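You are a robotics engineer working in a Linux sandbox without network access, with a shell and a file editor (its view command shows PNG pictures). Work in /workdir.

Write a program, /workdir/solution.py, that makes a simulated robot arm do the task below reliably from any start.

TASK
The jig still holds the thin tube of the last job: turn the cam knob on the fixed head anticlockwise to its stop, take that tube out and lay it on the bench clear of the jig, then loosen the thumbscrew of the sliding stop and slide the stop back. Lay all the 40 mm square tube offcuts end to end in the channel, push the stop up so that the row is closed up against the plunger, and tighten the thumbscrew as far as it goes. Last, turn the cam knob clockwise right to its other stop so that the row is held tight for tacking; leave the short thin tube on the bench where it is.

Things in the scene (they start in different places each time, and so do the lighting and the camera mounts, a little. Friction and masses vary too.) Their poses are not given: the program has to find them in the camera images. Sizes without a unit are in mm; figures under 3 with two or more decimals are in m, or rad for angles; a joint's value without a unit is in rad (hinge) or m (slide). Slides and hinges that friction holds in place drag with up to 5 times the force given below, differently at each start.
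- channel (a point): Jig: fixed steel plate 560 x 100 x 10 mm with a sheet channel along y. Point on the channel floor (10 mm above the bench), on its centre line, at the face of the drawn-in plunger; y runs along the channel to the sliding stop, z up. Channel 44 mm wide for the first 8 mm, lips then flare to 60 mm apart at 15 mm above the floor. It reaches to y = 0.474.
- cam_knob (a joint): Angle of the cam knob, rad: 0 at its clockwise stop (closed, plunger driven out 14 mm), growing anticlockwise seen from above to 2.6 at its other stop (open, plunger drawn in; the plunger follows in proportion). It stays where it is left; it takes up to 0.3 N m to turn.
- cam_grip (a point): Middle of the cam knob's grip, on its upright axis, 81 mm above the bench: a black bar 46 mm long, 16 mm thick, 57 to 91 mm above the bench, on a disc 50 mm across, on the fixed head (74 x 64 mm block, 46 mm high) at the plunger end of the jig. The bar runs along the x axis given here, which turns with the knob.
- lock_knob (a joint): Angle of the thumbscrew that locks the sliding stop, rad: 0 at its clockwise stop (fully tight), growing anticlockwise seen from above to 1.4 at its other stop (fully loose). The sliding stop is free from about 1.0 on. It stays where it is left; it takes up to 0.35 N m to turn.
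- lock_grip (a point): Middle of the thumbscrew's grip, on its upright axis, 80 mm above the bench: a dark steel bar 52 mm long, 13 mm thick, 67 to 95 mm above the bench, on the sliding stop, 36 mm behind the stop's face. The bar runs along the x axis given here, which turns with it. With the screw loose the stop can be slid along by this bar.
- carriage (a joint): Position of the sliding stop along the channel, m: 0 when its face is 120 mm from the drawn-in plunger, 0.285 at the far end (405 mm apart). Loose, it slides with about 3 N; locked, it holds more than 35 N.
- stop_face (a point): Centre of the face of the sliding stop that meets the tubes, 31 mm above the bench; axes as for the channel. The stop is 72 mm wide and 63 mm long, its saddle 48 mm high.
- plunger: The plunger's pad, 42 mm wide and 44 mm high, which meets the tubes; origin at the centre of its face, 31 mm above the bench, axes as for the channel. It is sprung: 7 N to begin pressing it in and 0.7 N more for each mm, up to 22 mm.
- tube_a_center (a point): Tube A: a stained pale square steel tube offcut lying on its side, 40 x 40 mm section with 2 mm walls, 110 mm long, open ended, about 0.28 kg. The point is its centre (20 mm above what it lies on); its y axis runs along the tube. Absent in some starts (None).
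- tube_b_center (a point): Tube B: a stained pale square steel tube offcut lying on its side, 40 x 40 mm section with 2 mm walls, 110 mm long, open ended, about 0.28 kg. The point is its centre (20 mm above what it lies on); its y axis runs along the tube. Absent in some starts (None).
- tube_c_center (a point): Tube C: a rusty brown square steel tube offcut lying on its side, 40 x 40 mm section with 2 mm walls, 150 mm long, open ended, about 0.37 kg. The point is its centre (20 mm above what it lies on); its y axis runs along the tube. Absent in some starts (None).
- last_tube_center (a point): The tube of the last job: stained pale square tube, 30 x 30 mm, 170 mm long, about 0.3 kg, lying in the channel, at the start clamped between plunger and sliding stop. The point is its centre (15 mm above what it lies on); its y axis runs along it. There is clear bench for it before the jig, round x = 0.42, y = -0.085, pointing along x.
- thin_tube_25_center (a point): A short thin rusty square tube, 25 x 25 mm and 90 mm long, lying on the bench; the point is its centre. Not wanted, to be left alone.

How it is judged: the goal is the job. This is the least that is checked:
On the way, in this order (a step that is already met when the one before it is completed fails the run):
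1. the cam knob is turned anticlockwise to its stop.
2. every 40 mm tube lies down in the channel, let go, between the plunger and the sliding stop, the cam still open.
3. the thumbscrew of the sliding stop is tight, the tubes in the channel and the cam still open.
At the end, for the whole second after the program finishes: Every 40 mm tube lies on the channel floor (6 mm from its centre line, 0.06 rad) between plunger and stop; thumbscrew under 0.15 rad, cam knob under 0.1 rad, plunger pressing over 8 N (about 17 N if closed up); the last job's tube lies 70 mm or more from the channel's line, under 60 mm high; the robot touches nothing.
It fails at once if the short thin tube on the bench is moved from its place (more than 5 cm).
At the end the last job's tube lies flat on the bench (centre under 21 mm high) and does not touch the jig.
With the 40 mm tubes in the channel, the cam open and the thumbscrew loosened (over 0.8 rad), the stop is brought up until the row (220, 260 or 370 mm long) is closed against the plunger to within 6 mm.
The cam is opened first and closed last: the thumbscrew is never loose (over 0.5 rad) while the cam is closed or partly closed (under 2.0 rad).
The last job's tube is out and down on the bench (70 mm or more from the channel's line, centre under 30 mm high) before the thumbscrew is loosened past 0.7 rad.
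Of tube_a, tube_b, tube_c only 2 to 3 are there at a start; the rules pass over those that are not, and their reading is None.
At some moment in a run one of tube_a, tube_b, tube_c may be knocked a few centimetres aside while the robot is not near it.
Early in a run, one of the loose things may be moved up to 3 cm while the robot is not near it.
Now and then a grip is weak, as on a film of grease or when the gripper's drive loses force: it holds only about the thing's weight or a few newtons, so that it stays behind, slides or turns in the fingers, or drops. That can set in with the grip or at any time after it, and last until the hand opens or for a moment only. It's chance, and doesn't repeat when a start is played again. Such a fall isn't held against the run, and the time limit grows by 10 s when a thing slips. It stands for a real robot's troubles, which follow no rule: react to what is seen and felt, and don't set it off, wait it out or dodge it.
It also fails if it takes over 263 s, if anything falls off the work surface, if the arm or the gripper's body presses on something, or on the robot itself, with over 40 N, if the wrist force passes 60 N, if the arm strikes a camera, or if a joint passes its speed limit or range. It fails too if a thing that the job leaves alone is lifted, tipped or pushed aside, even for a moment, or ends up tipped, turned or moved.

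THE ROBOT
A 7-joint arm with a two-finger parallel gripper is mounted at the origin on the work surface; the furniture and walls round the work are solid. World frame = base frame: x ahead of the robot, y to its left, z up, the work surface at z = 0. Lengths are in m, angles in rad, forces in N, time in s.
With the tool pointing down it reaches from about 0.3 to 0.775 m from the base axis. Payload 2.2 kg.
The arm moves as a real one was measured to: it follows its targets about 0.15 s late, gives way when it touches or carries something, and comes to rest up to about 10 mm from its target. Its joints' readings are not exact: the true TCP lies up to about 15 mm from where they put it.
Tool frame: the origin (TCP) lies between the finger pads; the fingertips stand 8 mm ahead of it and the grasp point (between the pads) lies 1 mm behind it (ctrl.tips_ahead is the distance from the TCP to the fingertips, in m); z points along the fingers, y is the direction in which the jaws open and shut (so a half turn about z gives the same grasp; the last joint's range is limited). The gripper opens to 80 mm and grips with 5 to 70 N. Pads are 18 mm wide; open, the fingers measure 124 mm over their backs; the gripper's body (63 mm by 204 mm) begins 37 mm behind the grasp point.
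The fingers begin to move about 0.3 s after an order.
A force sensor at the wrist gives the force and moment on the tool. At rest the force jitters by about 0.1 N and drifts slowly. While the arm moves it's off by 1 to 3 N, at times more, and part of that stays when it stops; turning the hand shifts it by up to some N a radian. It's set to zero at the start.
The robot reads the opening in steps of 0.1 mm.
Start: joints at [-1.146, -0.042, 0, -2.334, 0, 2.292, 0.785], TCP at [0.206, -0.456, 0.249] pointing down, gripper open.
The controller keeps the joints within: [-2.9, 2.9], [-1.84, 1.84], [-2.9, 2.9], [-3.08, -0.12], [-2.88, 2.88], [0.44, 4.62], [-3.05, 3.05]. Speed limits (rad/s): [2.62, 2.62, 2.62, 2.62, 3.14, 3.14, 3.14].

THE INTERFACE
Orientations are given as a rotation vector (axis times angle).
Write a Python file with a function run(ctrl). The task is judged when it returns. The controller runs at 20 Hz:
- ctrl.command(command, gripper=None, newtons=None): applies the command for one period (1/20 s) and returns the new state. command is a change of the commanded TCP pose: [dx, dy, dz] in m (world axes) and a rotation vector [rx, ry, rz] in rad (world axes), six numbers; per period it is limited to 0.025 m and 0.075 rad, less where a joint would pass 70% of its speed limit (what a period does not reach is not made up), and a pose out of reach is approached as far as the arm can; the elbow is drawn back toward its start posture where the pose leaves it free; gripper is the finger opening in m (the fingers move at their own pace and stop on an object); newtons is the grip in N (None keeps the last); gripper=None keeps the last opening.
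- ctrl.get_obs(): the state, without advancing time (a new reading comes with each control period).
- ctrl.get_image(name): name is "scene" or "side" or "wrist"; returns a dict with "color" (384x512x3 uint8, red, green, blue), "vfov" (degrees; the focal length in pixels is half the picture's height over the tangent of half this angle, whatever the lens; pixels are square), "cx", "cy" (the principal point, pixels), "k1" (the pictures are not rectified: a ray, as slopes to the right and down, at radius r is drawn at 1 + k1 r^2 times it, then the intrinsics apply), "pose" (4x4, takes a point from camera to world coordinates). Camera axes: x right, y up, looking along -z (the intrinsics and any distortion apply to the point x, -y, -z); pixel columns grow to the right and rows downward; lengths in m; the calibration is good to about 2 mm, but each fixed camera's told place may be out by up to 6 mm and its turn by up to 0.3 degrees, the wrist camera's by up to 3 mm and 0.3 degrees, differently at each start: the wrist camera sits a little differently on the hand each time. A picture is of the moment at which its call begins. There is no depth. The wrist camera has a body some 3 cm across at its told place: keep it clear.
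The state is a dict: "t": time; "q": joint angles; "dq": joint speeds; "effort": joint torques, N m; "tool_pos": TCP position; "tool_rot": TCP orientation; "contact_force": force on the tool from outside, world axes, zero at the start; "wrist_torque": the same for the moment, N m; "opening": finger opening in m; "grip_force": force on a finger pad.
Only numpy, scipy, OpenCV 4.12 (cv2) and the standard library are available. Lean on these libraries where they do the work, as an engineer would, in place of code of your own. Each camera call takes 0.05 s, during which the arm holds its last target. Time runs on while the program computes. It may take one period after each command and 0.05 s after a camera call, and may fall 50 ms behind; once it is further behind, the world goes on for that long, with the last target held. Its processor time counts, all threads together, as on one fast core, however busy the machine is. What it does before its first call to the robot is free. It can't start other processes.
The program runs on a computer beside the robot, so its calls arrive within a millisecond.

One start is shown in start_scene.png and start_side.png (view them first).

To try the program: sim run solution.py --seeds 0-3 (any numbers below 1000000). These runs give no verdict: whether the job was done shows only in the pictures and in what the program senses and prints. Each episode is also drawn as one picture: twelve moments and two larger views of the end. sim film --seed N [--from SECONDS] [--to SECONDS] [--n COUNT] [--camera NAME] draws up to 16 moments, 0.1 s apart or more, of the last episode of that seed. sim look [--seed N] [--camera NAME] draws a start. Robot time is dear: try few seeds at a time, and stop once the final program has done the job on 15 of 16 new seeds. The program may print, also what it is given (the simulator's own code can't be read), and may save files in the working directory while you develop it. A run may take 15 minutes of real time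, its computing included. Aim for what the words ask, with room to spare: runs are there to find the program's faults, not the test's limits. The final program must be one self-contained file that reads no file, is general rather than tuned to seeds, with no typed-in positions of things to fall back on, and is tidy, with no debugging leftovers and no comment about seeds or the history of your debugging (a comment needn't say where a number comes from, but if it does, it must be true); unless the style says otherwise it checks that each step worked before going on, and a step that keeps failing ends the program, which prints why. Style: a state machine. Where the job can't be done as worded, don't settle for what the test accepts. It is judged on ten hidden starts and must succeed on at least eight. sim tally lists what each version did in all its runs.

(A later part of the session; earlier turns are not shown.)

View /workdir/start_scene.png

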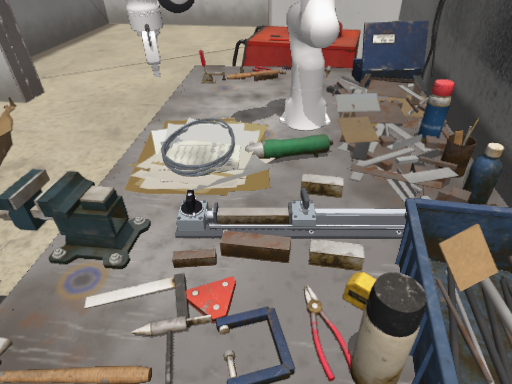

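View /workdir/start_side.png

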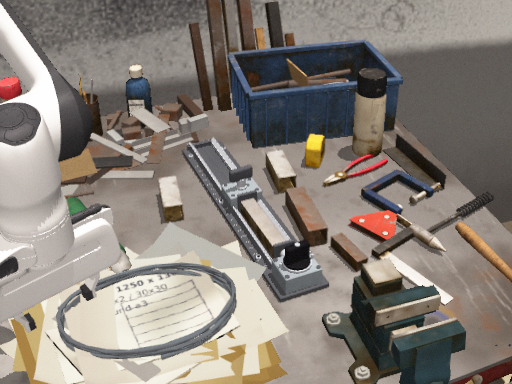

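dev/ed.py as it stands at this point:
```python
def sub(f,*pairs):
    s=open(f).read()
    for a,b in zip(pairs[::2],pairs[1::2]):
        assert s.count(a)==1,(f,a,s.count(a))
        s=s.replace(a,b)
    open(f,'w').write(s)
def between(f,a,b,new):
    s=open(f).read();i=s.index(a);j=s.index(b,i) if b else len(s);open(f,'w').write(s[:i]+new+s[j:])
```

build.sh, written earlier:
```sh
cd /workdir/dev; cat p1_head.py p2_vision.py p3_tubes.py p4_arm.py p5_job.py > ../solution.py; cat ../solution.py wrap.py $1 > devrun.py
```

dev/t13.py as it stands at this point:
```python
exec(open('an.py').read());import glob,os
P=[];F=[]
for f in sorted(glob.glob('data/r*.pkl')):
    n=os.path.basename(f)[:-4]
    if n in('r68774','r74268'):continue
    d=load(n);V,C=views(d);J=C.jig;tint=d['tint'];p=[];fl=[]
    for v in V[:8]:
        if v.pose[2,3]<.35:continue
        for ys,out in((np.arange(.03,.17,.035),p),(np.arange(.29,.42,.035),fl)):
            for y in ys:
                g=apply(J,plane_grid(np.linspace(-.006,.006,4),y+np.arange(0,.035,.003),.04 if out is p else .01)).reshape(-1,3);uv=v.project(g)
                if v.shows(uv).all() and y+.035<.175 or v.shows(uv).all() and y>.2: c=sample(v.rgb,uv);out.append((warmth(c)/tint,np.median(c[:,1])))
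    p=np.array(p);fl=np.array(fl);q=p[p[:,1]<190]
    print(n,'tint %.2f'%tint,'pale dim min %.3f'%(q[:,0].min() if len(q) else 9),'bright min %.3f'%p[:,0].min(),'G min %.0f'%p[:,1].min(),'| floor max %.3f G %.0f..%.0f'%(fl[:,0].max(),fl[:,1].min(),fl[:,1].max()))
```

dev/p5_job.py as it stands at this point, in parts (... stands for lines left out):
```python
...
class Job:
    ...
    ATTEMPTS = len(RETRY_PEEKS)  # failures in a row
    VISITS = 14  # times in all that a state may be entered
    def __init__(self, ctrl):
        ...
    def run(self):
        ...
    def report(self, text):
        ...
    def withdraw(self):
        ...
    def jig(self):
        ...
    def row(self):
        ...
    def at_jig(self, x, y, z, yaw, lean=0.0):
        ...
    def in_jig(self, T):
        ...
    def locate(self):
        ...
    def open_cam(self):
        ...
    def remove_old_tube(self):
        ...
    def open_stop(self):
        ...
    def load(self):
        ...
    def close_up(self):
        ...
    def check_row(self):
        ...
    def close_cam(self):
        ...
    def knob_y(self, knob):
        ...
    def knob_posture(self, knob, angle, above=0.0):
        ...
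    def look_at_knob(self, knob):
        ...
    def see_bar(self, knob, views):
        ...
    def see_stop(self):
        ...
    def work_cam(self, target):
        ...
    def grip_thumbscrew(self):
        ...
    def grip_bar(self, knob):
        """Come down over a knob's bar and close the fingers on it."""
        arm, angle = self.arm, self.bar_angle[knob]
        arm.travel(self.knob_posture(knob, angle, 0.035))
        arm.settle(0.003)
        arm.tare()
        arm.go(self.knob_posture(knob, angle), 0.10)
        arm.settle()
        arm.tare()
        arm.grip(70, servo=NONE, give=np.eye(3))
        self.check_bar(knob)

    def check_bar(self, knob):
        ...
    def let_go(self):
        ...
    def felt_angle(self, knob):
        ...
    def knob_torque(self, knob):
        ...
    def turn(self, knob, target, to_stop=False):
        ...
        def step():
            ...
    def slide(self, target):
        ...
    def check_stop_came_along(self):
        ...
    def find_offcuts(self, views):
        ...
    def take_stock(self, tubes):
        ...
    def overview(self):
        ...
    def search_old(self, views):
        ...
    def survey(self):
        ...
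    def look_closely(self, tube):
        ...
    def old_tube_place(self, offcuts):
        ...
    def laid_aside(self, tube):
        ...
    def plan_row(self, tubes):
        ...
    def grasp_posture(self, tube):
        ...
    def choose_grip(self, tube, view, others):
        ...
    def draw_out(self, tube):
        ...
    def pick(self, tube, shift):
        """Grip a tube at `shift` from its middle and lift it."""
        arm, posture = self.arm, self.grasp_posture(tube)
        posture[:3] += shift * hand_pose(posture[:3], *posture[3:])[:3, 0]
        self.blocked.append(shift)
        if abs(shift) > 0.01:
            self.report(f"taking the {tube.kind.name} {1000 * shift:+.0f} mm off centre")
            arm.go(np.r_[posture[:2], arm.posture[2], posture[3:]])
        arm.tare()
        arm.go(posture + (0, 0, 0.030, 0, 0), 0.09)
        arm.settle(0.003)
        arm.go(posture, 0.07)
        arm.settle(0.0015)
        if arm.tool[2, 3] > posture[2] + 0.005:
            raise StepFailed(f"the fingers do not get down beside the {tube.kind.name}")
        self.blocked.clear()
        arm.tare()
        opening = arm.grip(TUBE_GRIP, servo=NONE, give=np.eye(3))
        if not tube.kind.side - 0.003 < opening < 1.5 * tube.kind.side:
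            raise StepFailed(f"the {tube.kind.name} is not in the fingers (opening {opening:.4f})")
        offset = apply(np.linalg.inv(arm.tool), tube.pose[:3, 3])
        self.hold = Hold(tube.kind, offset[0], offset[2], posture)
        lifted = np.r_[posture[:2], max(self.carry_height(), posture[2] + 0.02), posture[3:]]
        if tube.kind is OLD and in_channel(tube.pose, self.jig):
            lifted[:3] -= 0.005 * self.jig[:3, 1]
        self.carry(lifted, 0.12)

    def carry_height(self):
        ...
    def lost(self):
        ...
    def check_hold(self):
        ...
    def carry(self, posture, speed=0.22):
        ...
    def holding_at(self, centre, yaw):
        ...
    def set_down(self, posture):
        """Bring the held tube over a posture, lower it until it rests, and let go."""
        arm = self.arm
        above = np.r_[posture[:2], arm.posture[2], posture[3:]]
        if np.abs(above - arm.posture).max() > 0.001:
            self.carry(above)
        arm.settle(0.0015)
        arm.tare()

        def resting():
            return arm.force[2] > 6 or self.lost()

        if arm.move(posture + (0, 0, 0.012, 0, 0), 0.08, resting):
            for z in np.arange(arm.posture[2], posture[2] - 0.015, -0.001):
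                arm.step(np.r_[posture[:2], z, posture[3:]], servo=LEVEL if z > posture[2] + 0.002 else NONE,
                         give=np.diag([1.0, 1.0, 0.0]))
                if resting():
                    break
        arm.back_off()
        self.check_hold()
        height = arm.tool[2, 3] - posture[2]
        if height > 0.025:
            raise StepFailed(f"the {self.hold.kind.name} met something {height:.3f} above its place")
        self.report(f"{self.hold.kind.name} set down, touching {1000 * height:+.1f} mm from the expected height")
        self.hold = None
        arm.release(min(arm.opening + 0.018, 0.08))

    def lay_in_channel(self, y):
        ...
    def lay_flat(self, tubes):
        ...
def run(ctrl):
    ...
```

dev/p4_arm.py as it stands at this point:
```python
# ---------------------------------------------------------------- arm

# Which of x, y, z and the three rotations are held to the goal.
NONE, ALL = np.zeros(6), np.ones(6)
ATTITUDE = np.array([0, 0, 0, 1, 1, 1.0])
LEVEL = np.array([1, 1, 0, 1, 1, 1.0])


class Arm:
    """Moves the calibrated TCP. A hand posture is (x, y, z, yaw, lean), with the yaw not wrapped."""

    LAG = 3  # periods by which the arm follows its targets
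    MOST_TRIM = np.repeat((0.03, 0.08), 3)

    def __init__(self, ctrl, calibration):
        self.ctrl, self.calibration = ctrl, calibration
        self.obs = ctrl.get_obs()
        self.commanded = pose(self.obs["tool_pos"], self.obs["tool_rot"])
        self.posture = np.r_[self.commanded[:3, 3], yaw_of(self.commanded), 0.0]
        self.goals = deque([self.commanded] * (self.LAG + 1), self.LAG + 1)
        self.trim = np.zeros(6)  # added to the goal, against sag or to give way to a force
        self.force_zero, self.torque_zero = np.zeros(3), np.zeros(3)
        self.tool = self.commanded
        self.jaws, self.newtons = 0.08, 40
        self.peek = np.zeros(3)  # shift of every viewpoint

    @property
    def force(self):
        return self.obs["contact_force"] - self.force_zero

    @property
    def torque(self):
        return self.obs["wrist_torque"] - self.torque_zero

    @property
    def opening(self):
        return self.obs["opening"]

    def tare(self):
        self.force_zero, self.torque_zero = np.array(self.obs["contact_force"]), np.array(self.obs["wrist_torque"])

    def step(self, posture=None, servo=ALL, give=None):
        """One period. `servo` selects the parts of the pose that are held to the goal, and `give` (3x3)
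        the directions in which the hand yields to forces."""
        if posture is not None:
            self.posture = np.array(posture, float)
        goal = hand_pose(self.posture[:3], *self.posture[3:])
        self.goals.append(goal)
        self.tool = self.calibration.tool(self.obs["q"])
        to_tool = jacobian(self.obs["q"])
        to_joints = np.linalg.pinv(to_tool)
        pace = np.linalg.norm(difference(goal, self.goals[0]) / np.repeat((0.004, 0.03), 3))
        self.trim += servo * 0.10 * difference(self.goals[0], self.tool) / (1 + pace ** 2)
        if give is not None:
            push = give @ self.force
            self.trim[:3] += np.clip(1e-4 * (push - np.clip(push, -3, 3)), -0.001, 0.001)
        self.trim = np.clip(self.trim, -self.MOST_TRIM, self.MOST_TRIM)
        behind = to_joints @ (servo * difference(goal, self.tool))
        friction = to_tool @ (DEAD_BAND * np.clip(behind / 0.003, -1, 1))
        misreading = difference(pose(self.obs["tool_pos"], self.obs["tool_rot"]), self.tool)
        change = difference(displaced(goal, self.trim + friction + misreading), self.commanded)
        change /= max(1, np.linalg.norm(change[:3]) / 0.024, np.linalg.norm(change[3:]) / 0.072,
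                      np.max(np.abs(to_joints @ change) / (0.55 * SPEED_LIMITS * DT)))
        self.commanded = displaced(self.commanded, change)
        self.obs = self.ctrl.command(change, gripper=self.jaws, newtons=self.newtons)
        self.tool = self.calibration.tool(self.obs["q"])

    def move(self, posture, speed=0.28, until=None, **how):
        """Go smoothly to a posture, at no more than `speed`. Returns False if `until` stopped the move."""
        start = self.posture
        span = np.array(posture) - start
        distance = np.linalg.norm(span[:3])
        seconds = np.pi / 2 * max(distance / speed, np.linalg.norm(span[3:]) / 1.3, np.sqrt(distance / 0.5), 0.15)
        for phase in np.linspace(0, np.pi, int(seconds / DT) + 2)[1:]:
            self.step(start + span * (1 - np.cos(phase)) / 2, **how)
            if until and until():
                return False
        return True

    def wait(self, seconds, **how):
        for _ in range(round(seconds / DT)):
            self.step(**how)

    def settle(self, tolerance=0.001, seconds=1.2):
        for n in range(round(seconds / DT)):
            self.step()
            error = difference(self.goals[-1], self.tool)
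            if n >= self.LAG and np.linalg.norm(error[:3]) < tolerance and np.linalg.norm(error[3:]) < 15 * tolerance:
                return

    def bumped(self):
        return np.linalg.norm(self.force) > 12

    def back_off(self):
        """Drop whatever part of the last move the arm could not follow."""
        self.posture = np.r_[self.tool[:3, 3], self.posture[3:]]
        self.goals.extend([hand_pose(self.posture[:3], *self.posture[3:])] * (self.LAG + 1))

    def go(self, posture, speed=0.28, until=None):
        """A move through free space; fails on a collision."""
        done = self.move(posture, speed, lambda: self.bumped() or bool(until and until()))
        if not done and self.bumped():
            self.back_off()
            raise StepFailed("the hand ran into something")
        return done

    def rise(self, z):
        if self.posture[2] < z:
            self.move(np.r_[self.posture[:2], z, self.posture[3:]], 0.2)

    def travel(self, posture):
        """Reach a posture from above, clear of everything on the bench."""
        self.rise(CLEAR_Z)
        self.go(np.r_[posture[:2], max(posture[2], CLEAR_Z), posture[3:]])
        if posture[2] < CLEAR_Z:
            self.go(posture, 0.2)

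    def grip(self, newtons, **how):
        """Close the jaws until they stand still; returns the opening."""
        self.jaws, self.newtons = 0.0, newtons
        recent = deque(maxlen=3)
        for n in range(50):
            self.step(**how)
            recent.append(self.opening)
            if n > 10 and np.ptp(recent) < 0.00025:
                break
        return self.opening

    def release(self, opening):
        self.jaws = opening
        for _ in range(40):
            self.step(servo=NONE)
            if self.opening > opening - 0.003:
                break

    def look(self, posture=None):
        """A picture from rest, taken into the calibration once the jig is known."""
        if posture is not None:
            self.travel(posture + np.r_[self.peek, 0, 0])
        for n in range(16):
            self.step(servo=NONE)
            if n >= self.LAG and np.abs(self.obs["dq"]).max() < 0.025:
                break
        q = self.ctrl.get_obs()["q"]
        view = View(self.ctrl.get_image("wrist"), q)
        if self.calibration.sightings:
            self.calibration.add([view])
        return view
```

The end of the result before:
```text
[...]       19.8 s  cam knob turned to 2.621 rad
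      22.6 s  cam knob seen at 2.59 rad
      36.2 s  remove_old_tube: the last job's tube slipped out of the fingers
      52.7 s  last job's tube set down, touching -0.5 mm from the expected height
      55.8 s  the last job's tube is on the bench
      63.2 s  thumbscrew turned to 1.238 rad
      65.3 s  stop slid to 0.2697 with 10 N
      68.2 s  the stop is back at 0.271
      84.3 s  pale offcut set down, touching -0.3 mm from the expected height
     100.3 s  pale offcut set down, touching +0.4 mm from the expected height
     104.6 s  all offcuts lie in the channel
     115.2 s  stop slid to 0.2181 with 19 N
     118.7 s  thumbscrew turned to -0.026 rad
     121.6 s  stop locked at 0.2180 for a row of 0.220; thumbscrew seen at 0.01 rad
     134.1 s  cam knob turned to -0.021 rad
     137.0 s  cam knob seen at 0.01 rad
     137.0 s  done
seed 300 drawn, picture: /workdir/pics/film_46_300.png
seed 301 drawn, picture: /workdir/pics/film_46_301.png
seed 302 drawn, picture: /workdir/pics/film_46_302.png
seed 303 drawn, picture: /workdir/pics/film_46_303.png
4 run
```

```bash
cd /workdir && sim tally | tail -3; sim run dev/devrun.py --seeds 301 | grep -E "set down|saved|taking"
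```

View /workdir/pics/film_46_301.png

```text
version 15, dev/devrun.py: 2 runs, on seeds 202-203; peak wrist force 14 N, highest fall 0 mm, largest shift of a thing to be left alone 0 mm
version 16, dev/devrun.py: 2 runs, on seeds 202-203; peak wrist force 21 N, highest fall 0 mm, largest shift of a thing to be left alone 0 mm
version 17, solution.py as it stands: 5 runs, on seeds 102,300-303; peak wrist force 22 N, highest fall 2 mm, largest shift of a thing to be left alone 0 mm
      40.0 s  last job's tube set down, touching -0.6 mm from the expected height
      74.2 s  pale offcut set down, touching -0.1 mm from the expected height
      80.9 s  taking the rusty offcut +12 mm off centre
      91.7 s  rusty offcut set down, touching -0.3 mm from the expected height
     107.6 s  pale offcut set down, touching +0.3 mm from the expected height
    saved r61682
```

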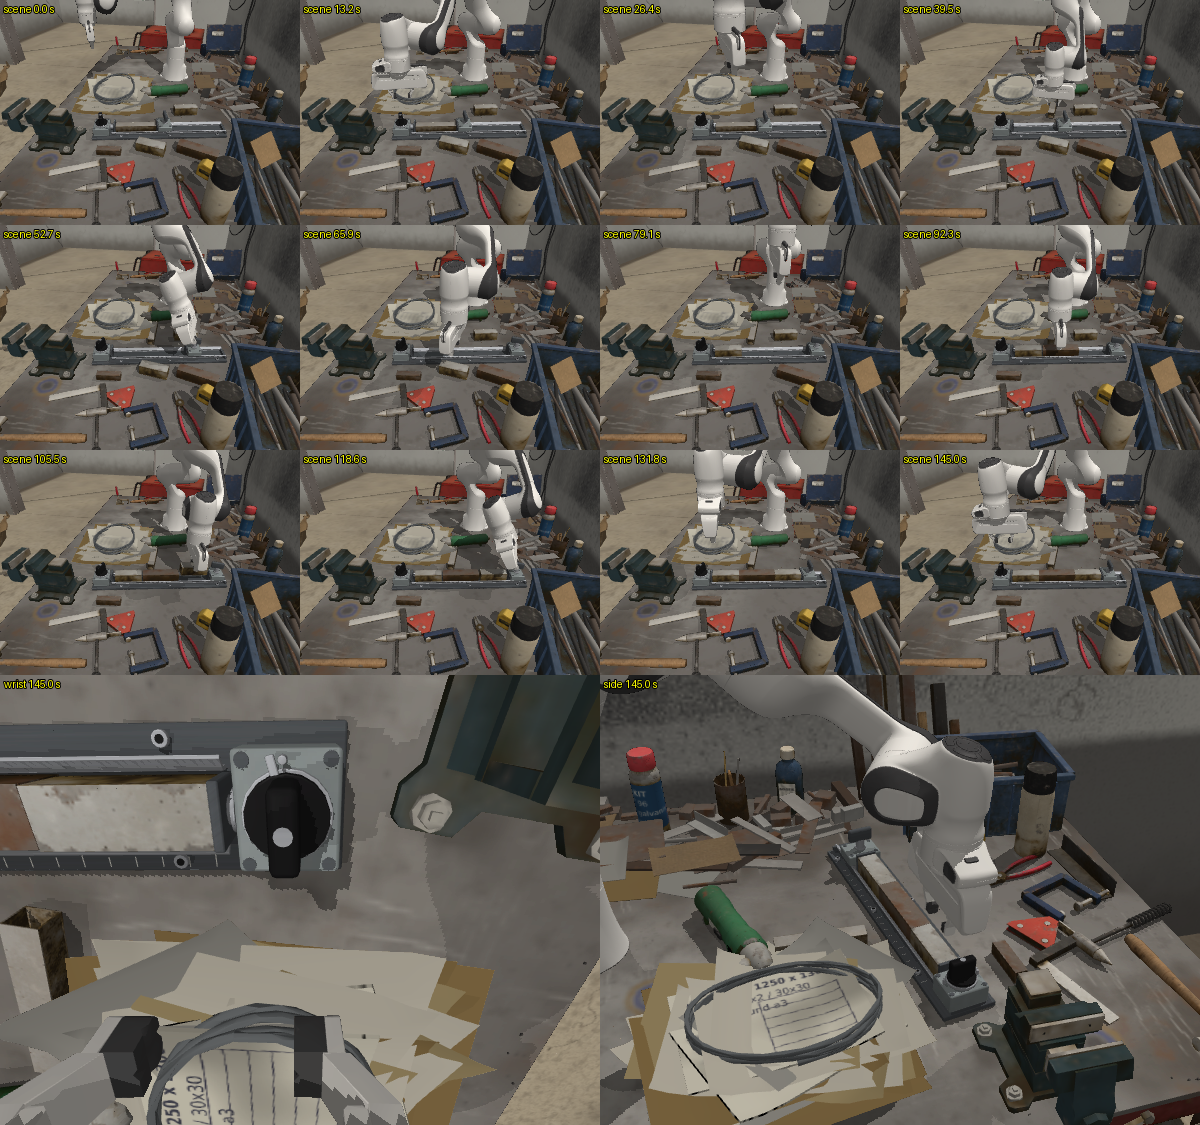

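```bash
cd /workdir && sim film --seed 102 --from 124 --to 130.5 --n 12 --camera wrist
```

```text
picture: /workdir/pics/part_4_102.png
```

View /workdir/pics/part_4_102.png

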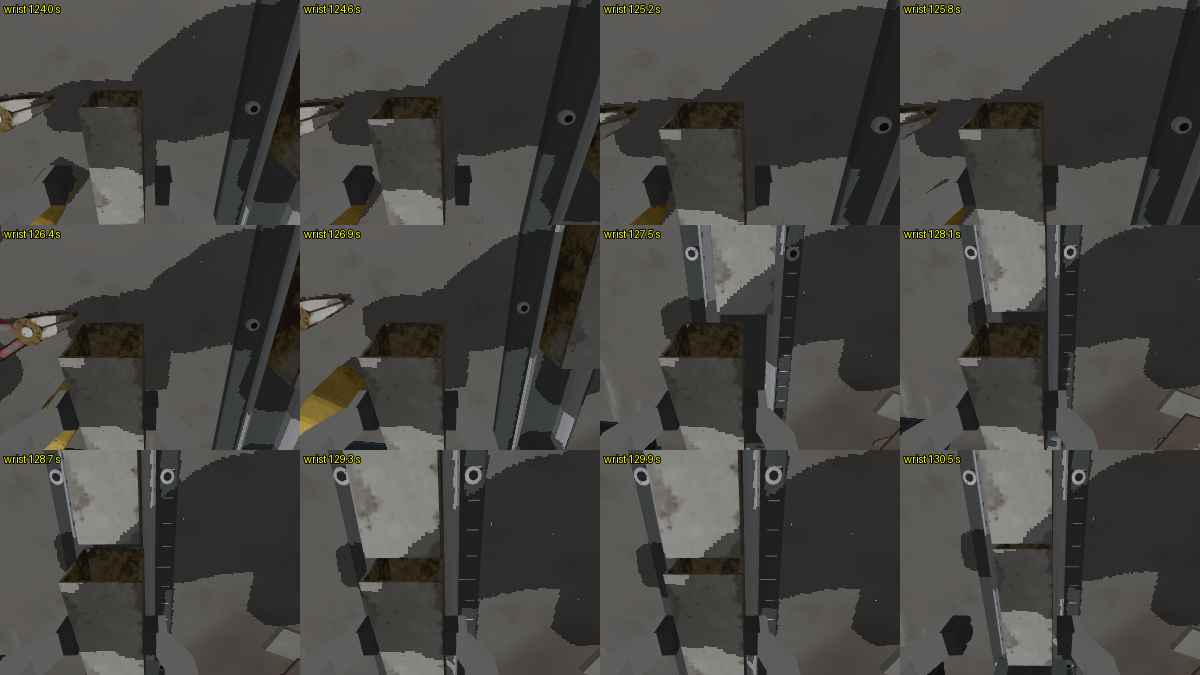

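```bash
cd /workdir/dev && python3 -c "
exec(open('an.py').read())
d=load('r61682');dump(d,89.2,92.0,1);print();dump(d,105.2,107.8,1)"
```

```text
89.22 z91 yaw-1.38 e [-1.5  0.4  0.1  0.7  6.1  6.7] trim [ -1.  -1.  -4. -37.   4.  10.] F [ 0.2 -0.2 -3.5] M [ 0.01 -0.05  0.  ] 39.7 60
89.28 z91 yaw-1.38 e [-1.4  0.5  0.1  1.1  6.   6.2] trim [ -1.  -1.  -4. -37.   4.   9.] F [ 0.1 -0.4 -3.4] M [-0.04 -0.03 -0.01] 39.7 60
89.33 z91 yaw-1.38 e [-1.4  0.5  0.1  1.4  6.   5.7] trim [ -1.  -1.  -4. -37.   3.   8.] F [ 0.2 -0.2 -3.4] M [ 0.01 -0.01 -0.01] 39.7 60
89.38 z91 yaw-1.38 e [-1.5  0.5  0.1  1.4  6.1  5.7] trim [ -1.  -1.  -4. -37.   2.   8.] F [ 0.2 -0.3 -3.6] M [-0.03 -0.02  0.  ] 39.7 60
89.42 z91 yaw-1.38 e [-1.4  0.5  0.1  1.4  6.   5.7] trim [ -1.  -1.  -4. -37.   2.   7.] F [ 0.2 -0.1 -3.4] M [-0.01 -0.03 -0.  ] 39.7 60
89.47 z91 yaw-1.38 e [-1.4  0.5  0.1  1.4  6.   5.7] trim [ -1.  -1.  -4. -37.   1.   7.] F [ 0.2 -0.2 -3.5] M [-0.01 -0.02  0.  ] 39.7 60
89.53 z91 yaw-1.38 e [-1.4  0.5  0.1  1.4  6.   5.7] trim [ -0.  -1.  -4. -37.   1.   6.] F [ 0.1 -0.3 -3.6] M [-0.01 -0.02  0.01] 39.7 60
89.58 z91 yaw-1.38 e [-1.4  0.5  0.1  1.4  6.   5.7] trim [ -0.  -1.  -4. -37.  -0.   6.] F [ 0.1 -0.3 -3.4] M [-0.02 -0.02 -0.  ] 39.7 60
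89.62 z91 yaw-1.38 e [-1.4  0.5  0.1  1.4  6.   5.7] trim [ -0.  -1.  -4. -38.  -1.   5.] F [ 0.1 -0.5 -3.5] M [-0.02 -0.02 -0.01] 39.7 60
89.67 z91 yaw-1.38 e [-1.4  0.5  0.1  1.4  6.   5.8] trim [ -0.  -1.  -4. -38.  -1.   4.] F [ 0.1 -0.2 -3.6] M [ 0.01 -0.03 -0.  ] 39.7 60
89.72 z91 yaw-1.38 e [-1.4  0.5  0.1  1.4  6.   5.7] trim [  0.  -1.  -4. -38.  -2.   4.] F [ 0.1 -0.2 -3.4] M [-0.02 -0.04  0.  ] 39.7 60
89.78 z91 yaw-1.38 e [-1.4  0.5  0.1  1.4  6.   5.7] trim [  0.  -1.  -4. -38.  -2.   3.] F [ 0.3 -0.3 -3.4] M [ 0.   -0.02 -0.01] 39.7 60
89.83 z91 yaw-1.38 e [-1.4  0.5  0.1  1.4  6.   5.8] trim [  0.  -2.  -4. -38.  -3.   3.] F [ 0.1 -0.4 -3.4] M [-0.01 -0.02  0.  ] 39.7 60
89.88 z91 yaw-1.38 e [-1.4  0.5  0.1  1.4  6.   5.7] trim [  1.  -2.  -4. -38.  -4.   2.] F [ 0.1 -0.3 -3.5] M [-0.01 -0.02 -0.  ] 39.7 60
89.92 z91 yaw-1.38 e [-1.5  0.5  0.1  1.4  6.1  5.7] trim [  1.  -2.  -4. -38.  -4.   2.] F [ 0.2 -0.3 -3.5] M [-0.02 -0.02 -0.01] 39.7 60
89.97 z91 yaw-1.38 e [-1.4  0.5  0.1  1.4  6.   5.7] trim [  1.  -2.  -4. -39.  -5.   1.] F [ 0.2 -0.3 -3.4] M [-0.01 -0.02 -0.02] 39.7 60
90.03 z91 yaw-1.38 e [-1.4  0.5  0.5  1.4  6.   5.7] trim [  1.  -2.  -4. -39.  -5.   0.] F [-0.   0.  -0.2] M [-0.   -0.    0.01] 39.7 60
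90.08 z89 yaw-1.38 e [-1.4  0.4  1.7  1.4  5.9  5.5] trim [  1.  -2.  -5. -39.  -6.  -0.] F [ 0.1  0.1 -0.1] M [ 0.01 -0.01  0.01] 39.7 60
90.12 z88 yaw-1.38 e [-1.5  0.4  3.3  1.5  6.3  5.3] trim [  1.  -2.  -5. -39.  -6.  -0.] F [ 0.1 -0.1  0.2] M [-0.01 -0.03  0.01] 39.7 60
90.17 z85 yaw-1.38 e [-1.7  0.3  5.1  1.6  7.4  5.2] trim [  1.  -2.  -5. -39.  -7.  -1.] F [-0.3  0.1  0.7] M [ 0.   -0.02  0.02] 39.7 60
90.22 z82 yaw-1.38 e [-2.1  0.2  7.1  1.7  8.8  5. ] trim [  1.  -2.  -5. -39.  -7.  -1.] F [-0.3 -0.2  0.6] M [-0.    0.    0.02] 39.7 60
90.28 z79 yaw-1.38 e [-2.1  0.2  9.   1.8  9.1  4.9] trim [  1.  -2.  -5. -39.  -7.  -1.] F [-0.5  0.3  0.4] M [-0.    0.01  0.01] 39.7 60
90.33 z75 yaw-1.38 e [-2.   0.1 10.8  1.8  8.7  4.8] trim [  1.  -2.  -5. -39.  -7.  -1.] F [-0.6 -0.6  0.7] M [-0.01 -0.01  0.01] 39.7 60
90.38 z71 yaw-1.38 e [-1.7  0.1 12.2  1.9  8.   4.7] trim [  1.  -2.  -5. -39.  -7.  -1.] F [-0.2 -0.   0.3] M [-0.01 -0.03  0.01] 39.7 60
90.42 z67 yaw-1.38 e [-1.6  0.1 13.   2.   7.6  4.6] trim [  1.  -2.  -5. -39.  -7.  -1.] F [ 0.4 -0.5  0.3] M [-0.02 -0.03  0.01] 39.7 60
90.47 z63 yaw-1.38 e [-1.6  0.1 13.   2.1  7.6  4.6] trim [  1.  -2.  -5. -39.  -7.  -1.] F [ 0.1 -0.3  0.8] M [-0.   -0.02  0.01] 39.7 60
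90.53 z60 yaw-1.38 e [-1.7  0.2 12.3  2.3  7.9  4.6] trim [  1.  -2.  -5. -39.  -7.  -1.] F [-0.8  0.4  0.4] M [-0.   -0.01  0.01] 39.7 60
90.58 z57 yaw-1.38 e [-1.8  0.3 11.   2.4  8.2  4.7] trim [  1.  -2.  -5. -39.  -7.  -1.] F [-0.1  0.7  0.7] M [ 0.   -0.    0.02] 39.7 60
90.62 z54 yaw-1.38 e [-1.8  0.3  9.2  2.6  8.4  4.7] trim [  1.  -2.  -5. -39.  -8.  -1.] F [-0.2 -0.   0.6] M [-0.01 -0.    0.02] 39.7 60
90.67 z53 yaw-1.38 e [-1.8  0.4  7.   2.7  8.3  4.7] trim [  1.  -2.  -5. -39.  -8.  -1.] F [ 0.4  0.7 -0.9] M [-0.   -0.    0.01] 39.7 60
90.72 z51 yaw-1.38 e [-1.6  0.4  4.7  2.8  8.1  4.7] trim [  2.  -2.  -5. -39.  -8.  -1.] F [-0.2  0.6 -0.6] M [ 0.   -0.01  0.02] 39.7 60
90.78 z51 yaw-1.38 e [-1.3  0.4  2.2  2.9  7.7  4.6] trim [  2.  -2.  -5. -39.  -9.  -2.] F [ 0.4  0.8 -0.8] M [-0.   -0.01  0.  ] 39.7 60
90.83 z51 yaw-1.38 e [-0.9  0.3  0.   2.9  7.3  4.6] trim [  2.  -2.  -5. -40.  -9.  -2.] F [ 0.4  0.  -1.1] M [-0.   -0.02  0.01] 39.7 60
90.88 z50 yaw-1.38 e [-0.7  0.3 -0.5  3.   7.3  4.5] trim [  2.  -2.  -5. -40. -10.  -2.] F [ 0.5 -0.3 -1. ] M [-0.01 -0.07  0.03] 39.7 60
90.92 z49 yaw-1.38 e [-0.9  0.3 -0.4  3.1  8.1  4.4] trim [  2.  -2.  -5. -40. -10.  -3.] F [ 0.   0.2 -0.7] M [0.   0.01 0.02] 39.7 60
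90.97 z48 yaw-1.38 e [-1.1  0.3  0.2  3.1  8.7  4.4] trim [  2.  -2.  -5. -40. -11.  -3.] F [ 0.2  0.3 -0.1] M [-0.   -0.02  0.01] 39.7 60
91.03 z47 yaw-1.38 e [-1.2  0.2  1.1  3.1  8.9  4.4] trim [  2.  -2.  -5. -41. -11.  -3.] F [0.1 0.2 0.2] M [-0.   -0.03  0.01] 39.7 60
91.08 z46 yaw-1.38 e [-1.3  0.3  1.9  3.   9.3  4.5] trim [  2.  -2.  -5. -41. -12.  -4.] F [-0.1  0.3  0.3] M [ 0.01 -0.02  0.02] 39.7 60
91.12 z45 yaw-1.38 e [-1.4  0.3  2.4  2.9  9.6  4.5] trim [  2.  -2.  -5. -41. -13.  -4.] F [-0. -0. -0.] M [-0.   -0.02  0.01] 39.7 60
91.17 z44 yaw-1.38 e [-1.5  0.3  2.7  2.7  9.6  4.6] trim [  2.  -2.  -5. -41. -13.  -4.] F [ 0.  -0.5  0.1] M [-0.01 -0.03  0.02] 39.7 60
91.22 z43 yaw-1.38 e [-1.3  0.3  2.9  2.7  8.   4.5] trim [  2.  -2.  -5. -41. -14.  -5.] F [1.4 0.5 1.2] M [ 0.12 -0.18 -0.03] 39.7 60
91.28 z42 yaw-1.38 e [-1.2  0.4  3.1  2.6  6.7  4.6] trim [  2.  -2.  -5. -42. -14.  -5.] F [ 0.8 -0.   1. ] M [ 0.02 -0.14 -0.03] 39.7 60
91.33 z41 yaw-1.38 e [-1.2  0.4  3.   2.6  5.8  4.6] trim [  2.  -2.  -5. -42. -14.  -5.] F [ 0.7 -0.1  0. ] M [ 0.04 -0.11 -0.03] 39.7 60
91.38 z40 yaw-1.38 e [-1.2  0.4  2.8  2.5  5.1  4.5] trim [  2.  -2.  -5. -42. -14.  -5.] F [ 1.2 -0.3  0.3] M [ 0.04 -0.26 -0.08] 39.7 60
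91.42 z39 yaw-1.38 e [-1.3  0.4  2.9  2.9  5.4  3.9] trim [  2.  -2.  -5. -42. -14.  -5.] F [1.6 0.2 0. ] M [ 0.08 -0.33 -0.1 ] 39.7 60
91.47 z38 yaw-1.38 e [-1.3  0.4  3.2  3.2  6.1  3.4] trim [  2.  -2.  -5. -42. -14.  -5.] F [1.5 0.5 0.3] M [ 0.05 -0.25 -0.08] 39.7 60
91.53 z37 yaw-1.38 e [-1.3  0.4  3.7  3.5  6.6  3.2] trim [  2.  -2.  -5. -42. -14.  -5.] F [ 1.3  0.2 -0.1] M [ 0.06 -0.3  -0.09] 39.7 60
91.58 z36 yaw-1.38 e [-1.4  0.4  4.1  3.6  7.1  2.9] trim [  2.  -2.  -5. -42. -14.  -5.] F [1.8 0.4 0. ] M [ 0.06 -0.28 -0.09] 39.7 60
91.62 z35 yaw-1.38 e [-1.4  0.5  4.4  3.8  7.3  2.7] trim [  2.  -2.  -5. -42. -14.  -5.] F [1.6 0.9 0. ] M [ 0.06 -0.3  -0.09] 39.7 60
91.67 z34 yaw-1.38 e [-1.4  0.5  4.7  3.9  7.2  2.6] trim [  2.  -2.  -5. -42. -14.  -5.] F [-1.6  0.5  7.1] M [-0.02  0.15 -0.05] 39.7 60
91.72 z39 yaw-1.38 e [ 0.1 -0.  -0.   3.9  6.7  2.6] trim [  2.  -2.  -5. -42. -14.  -5.] F [-0.4  0.2  3.4] M [-0.1  -0.03  0.01] 39.7 60
91.78 z39 yaw-1.38 e [ 0.1  0.  -0.   3.9  6.7  2.6] trim [  2.  -2.  -5. -42. -14.  -5.] F [-0.3  0.1  3.6] M [-0.09  0.01  0.  ] 39.7 60
91.83 z39 yaw-1.38 e [0.2 0.  0.  3.9 6.6 2.6] trim [  2.  -2.  -5. -42. -14.  -5.] F [-0.5 -0.   2.9] M [-0.12  0.04 -0.01] 39.7 60
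91.88 z39 yaw-1.38 e [0.2 0.  0.  3.9 6.6 2.6] trim [  2.  -2.  -5. -42. -14.  -5.] F [-0.5 -0.   2.8] M [-0.1   0.03 -0.  ] 39.7 60
91.92 z39 yaw-1.38 e [0.2 0.  0.  3.9 6.6 2.6] trim [  2.  -2.  -5. -42. -14.  -5.] F [-0.5 -0.   2.7] M [-0.13  0.03 -0.  ] 39.7 60
91.97 z39 yaw-1.38 e [0.2 0.  0.  3.9 6.6 2.6] trim [  2.  -2.  -5. -42. -14.  -5.] F [-0.5 -0.1  2.9] M [-0.13  0.04  0.  ] 39.7 60

105.22 z90 yaw-1.38 e [-11.4  -3.5   2.7  -0.8 -20.7   5.4] trim [ -0.  -2.  -2. -48. -13.  -2.] F [ 1.   0.5 -2.4] M [ 0.03 -0.08  0.01] 39.7 60
105.28 z90 yaw-1.38 e [ -6.7  -2.6   1.7  -1.2 -18.7   5.4] trim [  0.  -2.  -2. -48. -12.  -3.] F [ 0.7 -0.2 -2.4] M [ 0.03 -0.1  -0.01] 39.7 60
105.33 z90 yaw-1.38 e [ -3.5  -2.    0.8  -1.6 -16.5   5.4] trim [  1.  -1.  -2. -48. -10.  -3.] F [ 0.1 -0.8 -2. ] M [ 0.02 -0.09  0.  ] 39.7 60
105.38 z90 yaw-1.38 e [ -1.6  -1.7  -0.1  -2.  -14.    5.4] trim [  1.  -1.  -3. -48.  -8.  -4.] F [ 0.7 -0.5 -2.8] M [ 0.01 -0.06 -0.  ] 39.7 60
105.42 z90 yaw-1.38 e [ -0.7  -1.5  -0.7  -2.5 -11.3   5.3] trim [  1.  -1.  -3. -48.  -7.  -4.] F [ 0.6 -0.1 -2.5] M [ 0.01 -0.04 -0.01] 39.7 60
105.47 z90 yaw-1.38 e [-0.3 -1.4 -1.  -2.8 -9.   4.9] trim [  1.  -1.  -2. -48.  -6.  -5.] F [ 0.1 -0.1 -3. ] M [ 0.    0.   -0.01] 39.7 60
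105.53 z90 yaw-1.38 e [-0.1 -1.3 -1.  -2.8 -6.9  4.5] trim [  1.  -1.  -2. -47.  -5.  -5.] F [-0.2  0.  -3. ] M [ 0.   -0.   -0.01] 39.7 60
105.58 z90 yaw-1.38 e [ 0.  -1.2 -0.8 -2.8 -5.6  3.9] trim [  1.  -1.  -2. -47.  -4.  -6.] F [-0.4 -0.1 -2.4] M [-0.01  0.08 -0.  ] 39.7 60
105.62 z90 yaw-1.38 e [ 0.7 -0.9  0.2 -2.4 -6.   3.4] trim [  1.  -1.  -2. -47.  -4.  -6.] F [-0.5 -0.2 -0.3] M [ 0.01 -0.03  0.01] 39.7 60
105.67 z88 yaw-1.38 e [ 1.7 -0.6  2.2 -1.8 -7.3  3. ] trim [  1.  -1.  -2. -47.  -3.  -6.] F [ 0.4 -0.2  0.1] M [ 0.02 -0.11 -0.01] 39.7 60
105.72 z87 yaw-1.38 e [ 2.2 -0.3  4.6 -1.5 -7.2  2.6] trim [  1.  -0.  -2. -47.  -3.  -6.] F [1.1 0.3 0.6] M [ 0.04 -0.17 -0.01] 39.7 60
105.78 z84 yaw-1.38 e [ 1.7 -0.3  6.8 -1.7 -4.6  2.2] trim [  1.  -0.  -2. -47.  -2.  -7.] F [0.8 0.  0.3] M [ 0.01 -0.04 -0.  ] 39.7 60
105.83 z81 yaw-1.38 e [ 1.2 -0.3  8.6 -1.8 -2.3  1.9] trim [  1.  -0.  -2. -46.  -2.  -7.] F [0.8 0.  0.5] M [ 0.01 -0.1   0.  ] 39.7 60
105.88 z78 yaw-1.38 e [ 0.3 -0.4 10.  -2.3  1.3  1.7] trim [  1.  -0.  -2. -46.  -2.  -7.] F [0.2 0.1 0.8] M [ 0.02 -0.11  0.  ] 39.7 60
105.92 z74 yaw-1.38 e [-0.9 -0.6 11.  -3.1  6.1  1.8] trim [  1.  -0.  -2. -46.  -2.  -7.] F [ 0.6 -0.2  1. ] M [ 0.02 -0.13  0.  ] 39.7 60
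105.97 z70 yaw-1.38 e [-2.2 -0.8 11.9 -4.  11.1  1.8] trim [  1.  -0.  -2. -46.  -2.  -7.] F [0.3 0.1 0.6] M [ 0.01 -0.05 -0.01] 39.7 60
106.03 z66 yaw-1.38 e [-2.9 -0.9 12.7 -4.3 13.8  1.8] trim [  1.  -0.  -3. -46.  -2.  -7.] F [0.1 0.8 0.4] M [ 0.   -0.04 -0.  ] 39.7 60
106.08 z62 yaw-1.38 e [-2.8 -0.8 13.6 -4.2 13.6  1.9] trim [  1.  -0.  -3. -46.  -3.  -7.] F [ 0.4  0.3 -0.4] M [ 0.02 -0.08 -0.01] 39.7 60
106.12 z59 yaw-1.38 e [-2.2 -0.6 14.2 -3.8 12.3  1.9] trim [  1.  -0.  -3. -46.  -3.  -7.] F [0.7 0.2 0.4] M [ 0.04 -0.11 -0.02] 39.7 60
106.17 z56 yaw-1.38 e [-1.6 -0.4 14.  -3.4 11.3  1.9] trim [  1.  -0.  -3. -46.  -3.  -7.] F [-0.1  0.3 -0.7] M [ 0.03 -0.14 -0.  ] 39.7 60
106.22 z53 yaw-1.38 e [-1.2 -0.3 13.1 -3.2 10.9  1.8] trim [  1.  -0.  -3. -46.  -3.  -7.] F [-0.4 -0.8  0.1] M [ 0.01 -0.13  0.  ] 39.7 60
106.28 z51 yaw-1.38 e [-1.  -0.2 11.3 -3.  10.9  1.8] trim [  1.  -0.  -3. -46.  -3.  -7.] F [-0.2  0.5  0. ] M [ 0.02 -0.13  0.  ] 39.7 60
106.33 z50 yaw-1.38 e [-1.  -0.2  8.8 -2.8 11.1  1.8] trim [  1.  -0.  -3. -46.  -4.  -7.] F [ 0.2  0.3 -0.2] M [ 0.04 -0.14  0.01] 39.7 60
106.38 z50 yaw-1.38 e [-1.2 -0.2  5.8 -2.9 12.1  1.7] trim [  1.  -0.  -4. -46.  -4.  -7.] F [0.9 0.6 0.6] M [ 0.03 -0.13  0.  ] 39.7 60
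106.42 z50 yaw-1.38 e [-1.9 -0.3  2.7 -3.1 13.8  1.8] trim [  1.  -0.  -4. -46.  -5.  -7.] F [ 0.8  0.5 -0.5] M [ 0.02 -0.15 -0.  ] 39.7 60
106.47 z49 yaw-1.38 e [-2.6 -0.4  1.1 -3.4 15.8  1.7] trim [  2.  -0.  -4. -45.  -7.  -7.] F [ 0.3  0.5 -1.1] M [ 0.01 -0.08 -0.01] 39.7 60
106.53 z48 yaw-1.38 e [-3.  -0.5  0.5 -3.4 16.6  1.8] trim [  2.  -0.  -4. -45.  -8.  -7.] F [ 0.   0.5 -1.1] M [ 0.03 -0.09  0.  ] 39.7 60
106.58 z47 yaw-1.38 e [-3.  -0.5  0.9 -3.3 16.2  1.7] trim [  2.  -0.  -4. -45.  -9.  -8.] F [0.3 0.1 0.2] M [ 0.06 -0.15 -0.01] 39.7 60
106.62 z46 yaw-1.38 e [-2.8 -0.4  1.8 -3.1 15.   1.7] trim [  2.  -0.  -4. -45. -10.  -8.] F [ 0.2 -0.1  0. ] M [ 0.02 -0.12  0.  ] 39.7 60
106.67 z45 yaw-1.38 e [-2.6 -0.4  2.6 -2.8 13.8  1.8] trim [  2.  -0.  -4. -44. -11.  -8.] F [ 0.  -0.2  0.5] M [ 0.01 -0.12 -0.01] 39.7 60
106.72 z44 yaw-1.38 e [-2.4 -0.3  3.2 -2.5 12.4  1.7] trim [  2.  -0.  -4. -44. -12.  -8.] F [0.3 0.3 0.1] M [ 0.02 -0.12  0.01] 39.7 60
106.78 z43 yaw-1.38 e [-2.1 -0.3  3.7 -2.1 10.5  1.8] trim [  3.  -0.  -4. -44. -13.  -8.] F [0.5 0.5 0.7] M [ 0.05 -0.18 -0.02] 39.7 60
106.83 z42 yaw-1.38 e [-1.6 -0.2  4.3 -1.6  8.1  1.8] trim [  3.  -0.  -4. -44. -13.  -8.] F [0.8 0.4 0.3] M [ 0.06 -0.2  -0.02] 39.7 60
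106.88 z41 yaw-1.38 e [-1.3 -0.1  4.7 -1.3  6.5  1.8] trim [  3.  -0.  -4. -44. -14.  -8.] F [ 0.6 -0.1  0.1] M [ 0.01 -0.13 -0.01] 39.7 60
106.92 z40 yaw-1.38 e [-1.2 -0.1  4.8 -1.1  5.6  1.8] trim [  3.  -0.  -4. -44. -14.  -8.] F [ 0.3  0.2 -0. ] M [-0.   -0.09  0.  ] 39.7 60
106.97 z39 yaw-1.38 e [-1.1 -0.   5.  -0.9  4.9  1.8] trim [  3.  -0.  -4. -44. -14.  -8.] F [ 0.6  0.5 -0.3] M [ 0.04 -0.16 -0.01] 39.7 60
107.03 z38 yaw-1.38 e [-1.3 -0.1  5.2 -1.1  6.   1.7] trim [  3.  -0.  -4. -44. -14.  -8.] F [ 0.6  0.2 -0.5] M [ 0.01 -0.09  0.01] 39.7 60
107.08 z37 yaw-1.38 e [-1.4 -0.1  5.5 -1.2  7.   1.8] trim [  3.  -0.  -4. -44. -14.  -8.] F [ 0.9  0.5 -0.3] M [ 0.07 -0.29 -0.06] 39.7 60
107.12 z36 yaw-1.38 e [-1.4 -0.1  5.9 -1.3  7.6  1.7] trim [  3.  -0.  -4. -44. -14.  -8.] F [0.4 0.5 0.1] M [ 0.03 -0.16 -0.02] 39.7 60
107.17 z35 yaw-1.38 e [-1.4 -0.1  6.3 -1.4  8.3  1.7] trim [  3.  -0.  -4. -44. -14.  -8.] F [0.5 0.1 0.1] M [ 0.04 -0.23 -0.03] 39.7 60
107.22 z34 yaw-1.38 e [-1.4 -0.   6.6 -1.5  8.8  1.7] trim [  3.  -0.  -4. -44. -14.  -8.] F [ 0.7  0.2 -0.1] M [ 0.05 -0.24 -0.04] 39.7 60
107.28 z33 yaw-1.38 e [-1.4 -0.1  6.8 -1.5  9.2  1.7] trim [  3.  -0.  -4. -44. -14.  -8.] F [ 1.6  0.4 -0.4] M [ 0.05 -0.26 -0.03] 39.7 60
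107.33 z32 yaw-1.38 e [-1.4 -0.   6.9 -1.5  9.4  1.7] trim [  3.  -0.  -4. -44. -14.  -8.] F [ 1.   0.3 -0.6] M [ 0.05 -0.25 -0.03] 39.7 60
107.38 z31 yaw-1.38 e [-1.1  0.   7.4 -1.3  8.5  1.7] trim [  3.  -0.  -4. -44. -14.  -8.] F [0.8 0.4 1.1] M [-0.02 -0.18 -0.  ] 39.7 60
107.42 z30 yaw-1.38 e [-1.1  0.   8.4 -1.3  8.5  1.7] trim [  3.  -0.  -4. -44. -14.  -8.] F [-0.3  0.1  3.6] M [-0.06 -0.04 -0.  ] 39.7 60
107.47 z29 yaw-1.38 e [-1.1  0.   9.4 -1.3  8.5  1.7] trim [  3.  -0.  -4. -44. -14.  -8.] F [-0.9 -0.1  4.6] M [-0.08  0.04 -0.  ] 39.7 60
107.53 z28 yaw-1.38 e [-1.1  0.1 10.3 -1.3  8.5  1.8] trim [  3.  -0.  -4. -44. -14.  -8.] F [-1.  -0.2  5.4] M [-0.07  0.05  0.  ] 39.7 60
107.58 z27 yaw-1.38 e [-1.   0.1 11.3 -1.3  8.2  1.7] trim [  3.  -0.  -4. -44. -14.  -8.] F [-1.1 -0.4  6.3] M [-0.08  0.07 -0.01] 39.7 60
107.62 z38 yaw-1.38 e [ 0.1  0.  -0.  -1.2  7.8  1.8] trim [  3.  -0.  -4. -44. -14.  -8.] F [-1.2 -0.3  7.3] M [-0.1   0.11 -0.01] 39.7 60
107.67 z38 yaw-1.38 e [ 0.3  0.1  0.  -1.   7.1  1.8] trim [  3.  -0.  -4. -44. -14.  -8.] F [-0.9 -0.4  5.1] M [-0.1   0.05 -0.  ] 39.7 60
107.72 z38 yaw-1.38 e [ 0.5  0.1  0.2 -0.9  6.6  1.8] trim [  3.  -0.  -4. -44. -14.  -8.] F [0.2 0.1 0.2] M [ 0.01 -0.1  -0.01] 39.7 60
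107.78 z38 yaw-1.38 e [ 0.6  0.3  0.3 -0.9  6.3  2. ] trim [  3.  -0.  -4. -44. -14.  -8.] F [0.1 0.2 0.2] M [ 0.02 -0.09 -0.01] 39.7 60
```

```bash
cd /workdir/dev && cat > t17.py <<'EOF'
exec(open('an.py').read());import glob,os
for f in sorted(glob.glob('data/r*.pkl')):
    n=os.path.basename(f)[:-4];d=load(n);s='';prev=None
    for o in d['log']:
        if not(abs(o['opening']-.04)<.002 and o['grip_force']>30):prev=None;continue
        C=Calibration();C.x=o['x'];l=apply(np.linalg.inv(C.jig),C.tool(o['q'])[:3,3])
        if abs(l[0])>.02: continue
        if prev is not None:
            for z in(.055,.050,.045,.041):
                if prev>z>=l[2]:
                    F=o['contact_force']-o['f0'];s+=('\n   t%.0f '%o['t'] if z==.055 else '')+' | x%+.1f Fx%+.1f Fz%+.1f'%(l[0]*1e3,F[0],F[2])
        prev=l[2]
    if s:print(n,s)
EOF
python3 t17.py
```

```text
r38053 
   t72  | x-0.3 Fx+0.6 Fz-0.7 | x+0.1 Fx+0.3 Fz-0.3 | x-1.2 Fx+0.8 Fz-0.3 | x-1.2 Fx+1.1 Fz+0.2
   t88  | x-0.7 Fx+0.7 Fz-0.5 | x-0.6 Fx-0.1 Fz-0.5 | x-0.9 Fx-0.0 Fz-0.1 | x-1.4 Fx+1.8 Fz+0.2
   t102  | x-5.7 Fx-0.1 Fz-0.4 | x-4.5 Fx+1.1 Fz+1.7 | x-1.7 Fx+2.4 Fz+1.2 | x-1.6 Fx+2.6 Fz+0.9
r40584 
   t69  | x-0.2 Fx-0.1 Fz-0.7 | x+0.2 Fx+0.2 Fz+0.7 | x-1.4 Fx+0.7 Fz-0.3 | x-1.4 Fx-0.2 Fz+3.0
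   t83  | x-5.6 Fx-0.0 Fz-0.8 | x-3.7 Fx+1.5 Fz+2.2 | x-1.8 Fx+2.4 Fz+0.2 | x-1.8 Fx+2.0 Fz+0.5
r48079 
   t73  | x-0.5 Fx-0.5 Fz-0.1 | x-1.3 Fx-0.7 Fz-0.7 | x-1.3 Fx-0.8 Fz+0.3 | x-1.4 Fx+0.3 Fz+0.5
   t90  | x-5.6 Fx-0.4 Fz-0.6 | x-3.4 Fx+2.3 Fz+2.9 | x-1.3 Fx+3.4 Fz+1.4 | x-1.2 Fx+3.2 Fz+1.2
r55754 
   t82  | x-1.8 Fx-0.4 Fz-1.3 | x-2.0 Fx-0.1 Fz-0.5 | x-1.5 Fx+0.7 Fz-0.7 | x-1.6 Fx+1.2 Fz+0.6
   t108  | x-6.2 Fx+0.3 Fz+0.4 | x-3.8 Fx+1.8 Fz+3.3 | x-1.8 Fx+2.5 Fz+0.7 | x-1.8 Fx+2.8 Fz+1.0
r60803 
   t85  | x-1.6 Fx-0.5 Fz+0.5 | x-3.2 Fx-0.1 Fz+3.3 | x-1.1 Fx-0.4 Fz+0.8 | x-1.1 Fx+0.3 Fz+0.9
   t101  | x-5.3 Fx-0.2 Fz-0.1 | x-4.6 Fx+1.2 Fz+1.0 | x-1.9 Fx+1.8 Fz+0.3 | x-1.9 Fx+2.3 Fz+0.0
r61682 
   t73  | x-3.3 Fx+0.8 Fz-1.4 | x-3.7 Fx+0.8 Fz-0.9 | x-1.2 Fx+0.7 Fz-0.3 | x-1.3 Fx+1.2 Fz-0.2
   t91  | x-1.2 Fx+0.4 Fz-0.8 | x-0.6 Fx+0.5 Fz-1.0 | x-1.1 Fx+0.7 Fz+0.0 | x-1.2 Fx+1.3 Fz-0.1
   t106  | x-1.9 Fx+0.8 Fz-0.5 | x-2.7 Fx+0.3 Fz-1.1 | x-1.2 Fx+0.3 Fz-0.0 | x-1.4 Fx+0.7 Fz-0.1
r68774 
   t96  | x+0.5 Fx+0.3 Fz+0.5 | x+0.1 Fx-0.1 Fz-0.0 | x+0.1 Fx+0.1 Fz+0.2 | x+0.3 Fx-3.2 Fz+10.4 | x+0.9 Fx+0.1 Fz+1.7
   t114  | x-0.4 Fx+0.1 Fz+0.8 | x-0.3 Fx-0.3 Fz+0.4 | x-0.2 Fx-0.2 Fz+0.1 | x+0.0 Fx-0.7 Fz+0.9 | x+0.9 Fx-0.2 Fz+0.4
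   t131  | x+0.6 Fx+0.3 Fz+0.7 | x+0.0 Fx+0.0 Fz-0.0 | x+0.2 Fx-0.3 Fz+0.1 | x+0.1 Fx-0.1 Fz-0.1
r68821 
   t72  | x-0.6 Fx-0.3 Fz-1.1 | x-1.2 Fx-0.3 Fz+0.4 | x-1.4 Fx-0.6 Fz-0.0 | x-1.4 Fx+0.2 Fz+0.3
   t88  | x-1.8 Fx-0.9 Fz-0.8 | x-0.6 Fx-0.3 Fz-0.2 | x-1.4 Fx+0.8 Fz-0.3 | x-1.4 Fx+1.8 Fz+0.0
   t115  | x-5.4 Fx-0.7 Fz-0.6 | x-3.2 Fx+1.7 Fz+3.1 | x-0.9 Fx+2.8 Fz+0.8 | x-0.8 Fx-5.9 Fz+25.6
r74221 
   t73  | x-0.0 Fx+0.3 Fz+0.5 | x+0.7 Fx+0.6 Fz+0.5 | x-1.3 Fx+1.5 Fz+0.3 | x-1.3 Fx+1.4 Fz+0.4
   t88  | x-0.9 Fx-0.3 Fz-1.2 | x-0.8 Fx+0.2 Fz+0.3 | x-1.5 Fx+1.2 Fz+0.5 | x-1.5 Fx+1.3 Fz+0.6
   t104  | x-1.8 Fx+2.2 Fz-0.9 | x-2.6 Fx+1.1 Fz-0.6 | x-1.2 Fx+1.0 Fz-0.1 | x-1.6 Fx+1.2 Fz+0.1
r74809 
   t89  | x+0.1 Fx+1.1 Fz+0.1 | x+0.3 Fx+0.1 Fz-0.2 | x-1.4 Fx+1.7 Fz-0.6 | x-1.5 Fx+0.8 Fz-0.7
   t118  | x-5.9 Fx+0.3 Fz-0.2 | x-3.7 Fx+2.1 Fz+3.1 | x-1.8 Fx+2.3 Fz+0.8 | x-1.8 Fx+2.8 Fz+0.8
   t149  | x-3.2 Fx+0.4 Fz-0.7 | x-1.5 Fx+0.4 Fz-0.6 | x-1.6 Fx+2.2 Fz+1.3 | x-1.7 Fx+3.3 Fz+0.4
r82645 
   t70  | x+0.4 Fx-0.4 Fz-1.3 | x-0.2 Fx-0.3 Fz-0.6 | x-1.3 Fx+1.1 Fz-0.2 | x-1.4 Fx+0.2 Fz+1.2
   t84  | x-2.5 Fx+0.8 Fz-0.6 | x-2.1 Fx-0.0 Fz+0.3 | x-1.4 Fx+0.5 Fz+0.9 | x-1.4 Fx+1.9 Fz+0.6
   t121  | x-5.4 Fx+0.2 Fz-0.6 | x-4.0 Fx+1.5 Fz+2.6 | x-1.9 Fx+2.6 Fz+0.3 | x-1.9 Fx+2.5 Fz+0.3
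```

```bash
cd /workdir/dev && python3 - <<'EOF'
from ed import *
sub('p5_job.py','''        arm.settle(0.0015)
        arm.tare()

        def resting''','''        arm.settle(0.003)
        arm.tare()

        def resting''',
'''        if arm.move(posture + (0, 0, 0.012, 0, 0), 0.08, resting):
            for z in np.arange(arm.posture[2], posture[2] - 0.015, -0.001):
''','''        if arm.move(posture + (0, 0, 0.018, 0, 0), 0.08, resting):
            arm.settle(until=resting)  # the hand strays sideways on the way down; this is just above the lips
            for z in np.arange(arm.posture[2], posture[2] - 0.020, -0.001):
''')
sub('p4_arm.py','''    def settle(self, tolerance=0.001, seconds=1.2):
        for n in range(round(seconds / DT)):
            self.step()
''','''    def settle(self, tolerance=0.001, seconds=1.2, until=None):
        for n in range(round(seconds / DT)):
            self.step()
            if until and until():
                return
''')
EOF
sh build.sh; cd ..; sim run dev/devrun.py --seeds 203 | grep -E "ran|peaks|set down|saved|done|:.*:"; cd dev; python3 t17.py | head -4
```

```text
seed 203: ran (157.6 s, 5.85 s of it while the program computed)
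  peaks (forces smoothed over 0.04 s; joint_speed as a share of its limit): {'wrist_N': 21.55, 'joint_speed': 0.61}
      52.5 s  last job's tube set down, touching -0.4 mm from the expected height
      86.2 s  pale offcut set down, touching -0.4 mm from the expected height
     103.9 s  rusty offcut set down, touching +0.3 mm from the expected height
     119.3 s  pale offcut set down, touching -0.2 mm from the expected height
     156.1 s  done
    saved r38053
r38053 
   t84  | x-2.2 Fx-0.5 Fz-0.8
   t85  | x-1.8 Fx+0.3 Fz+0.2 | x-3.2 Fx+0.4 Fz+0.6 | x-1.9 Fx+3.9 Fz+0.6 | x-1.6 Fx-0.6 Fz+3.1
   t102  | x-1.6 Fx-0.9 Fz+0.3
```

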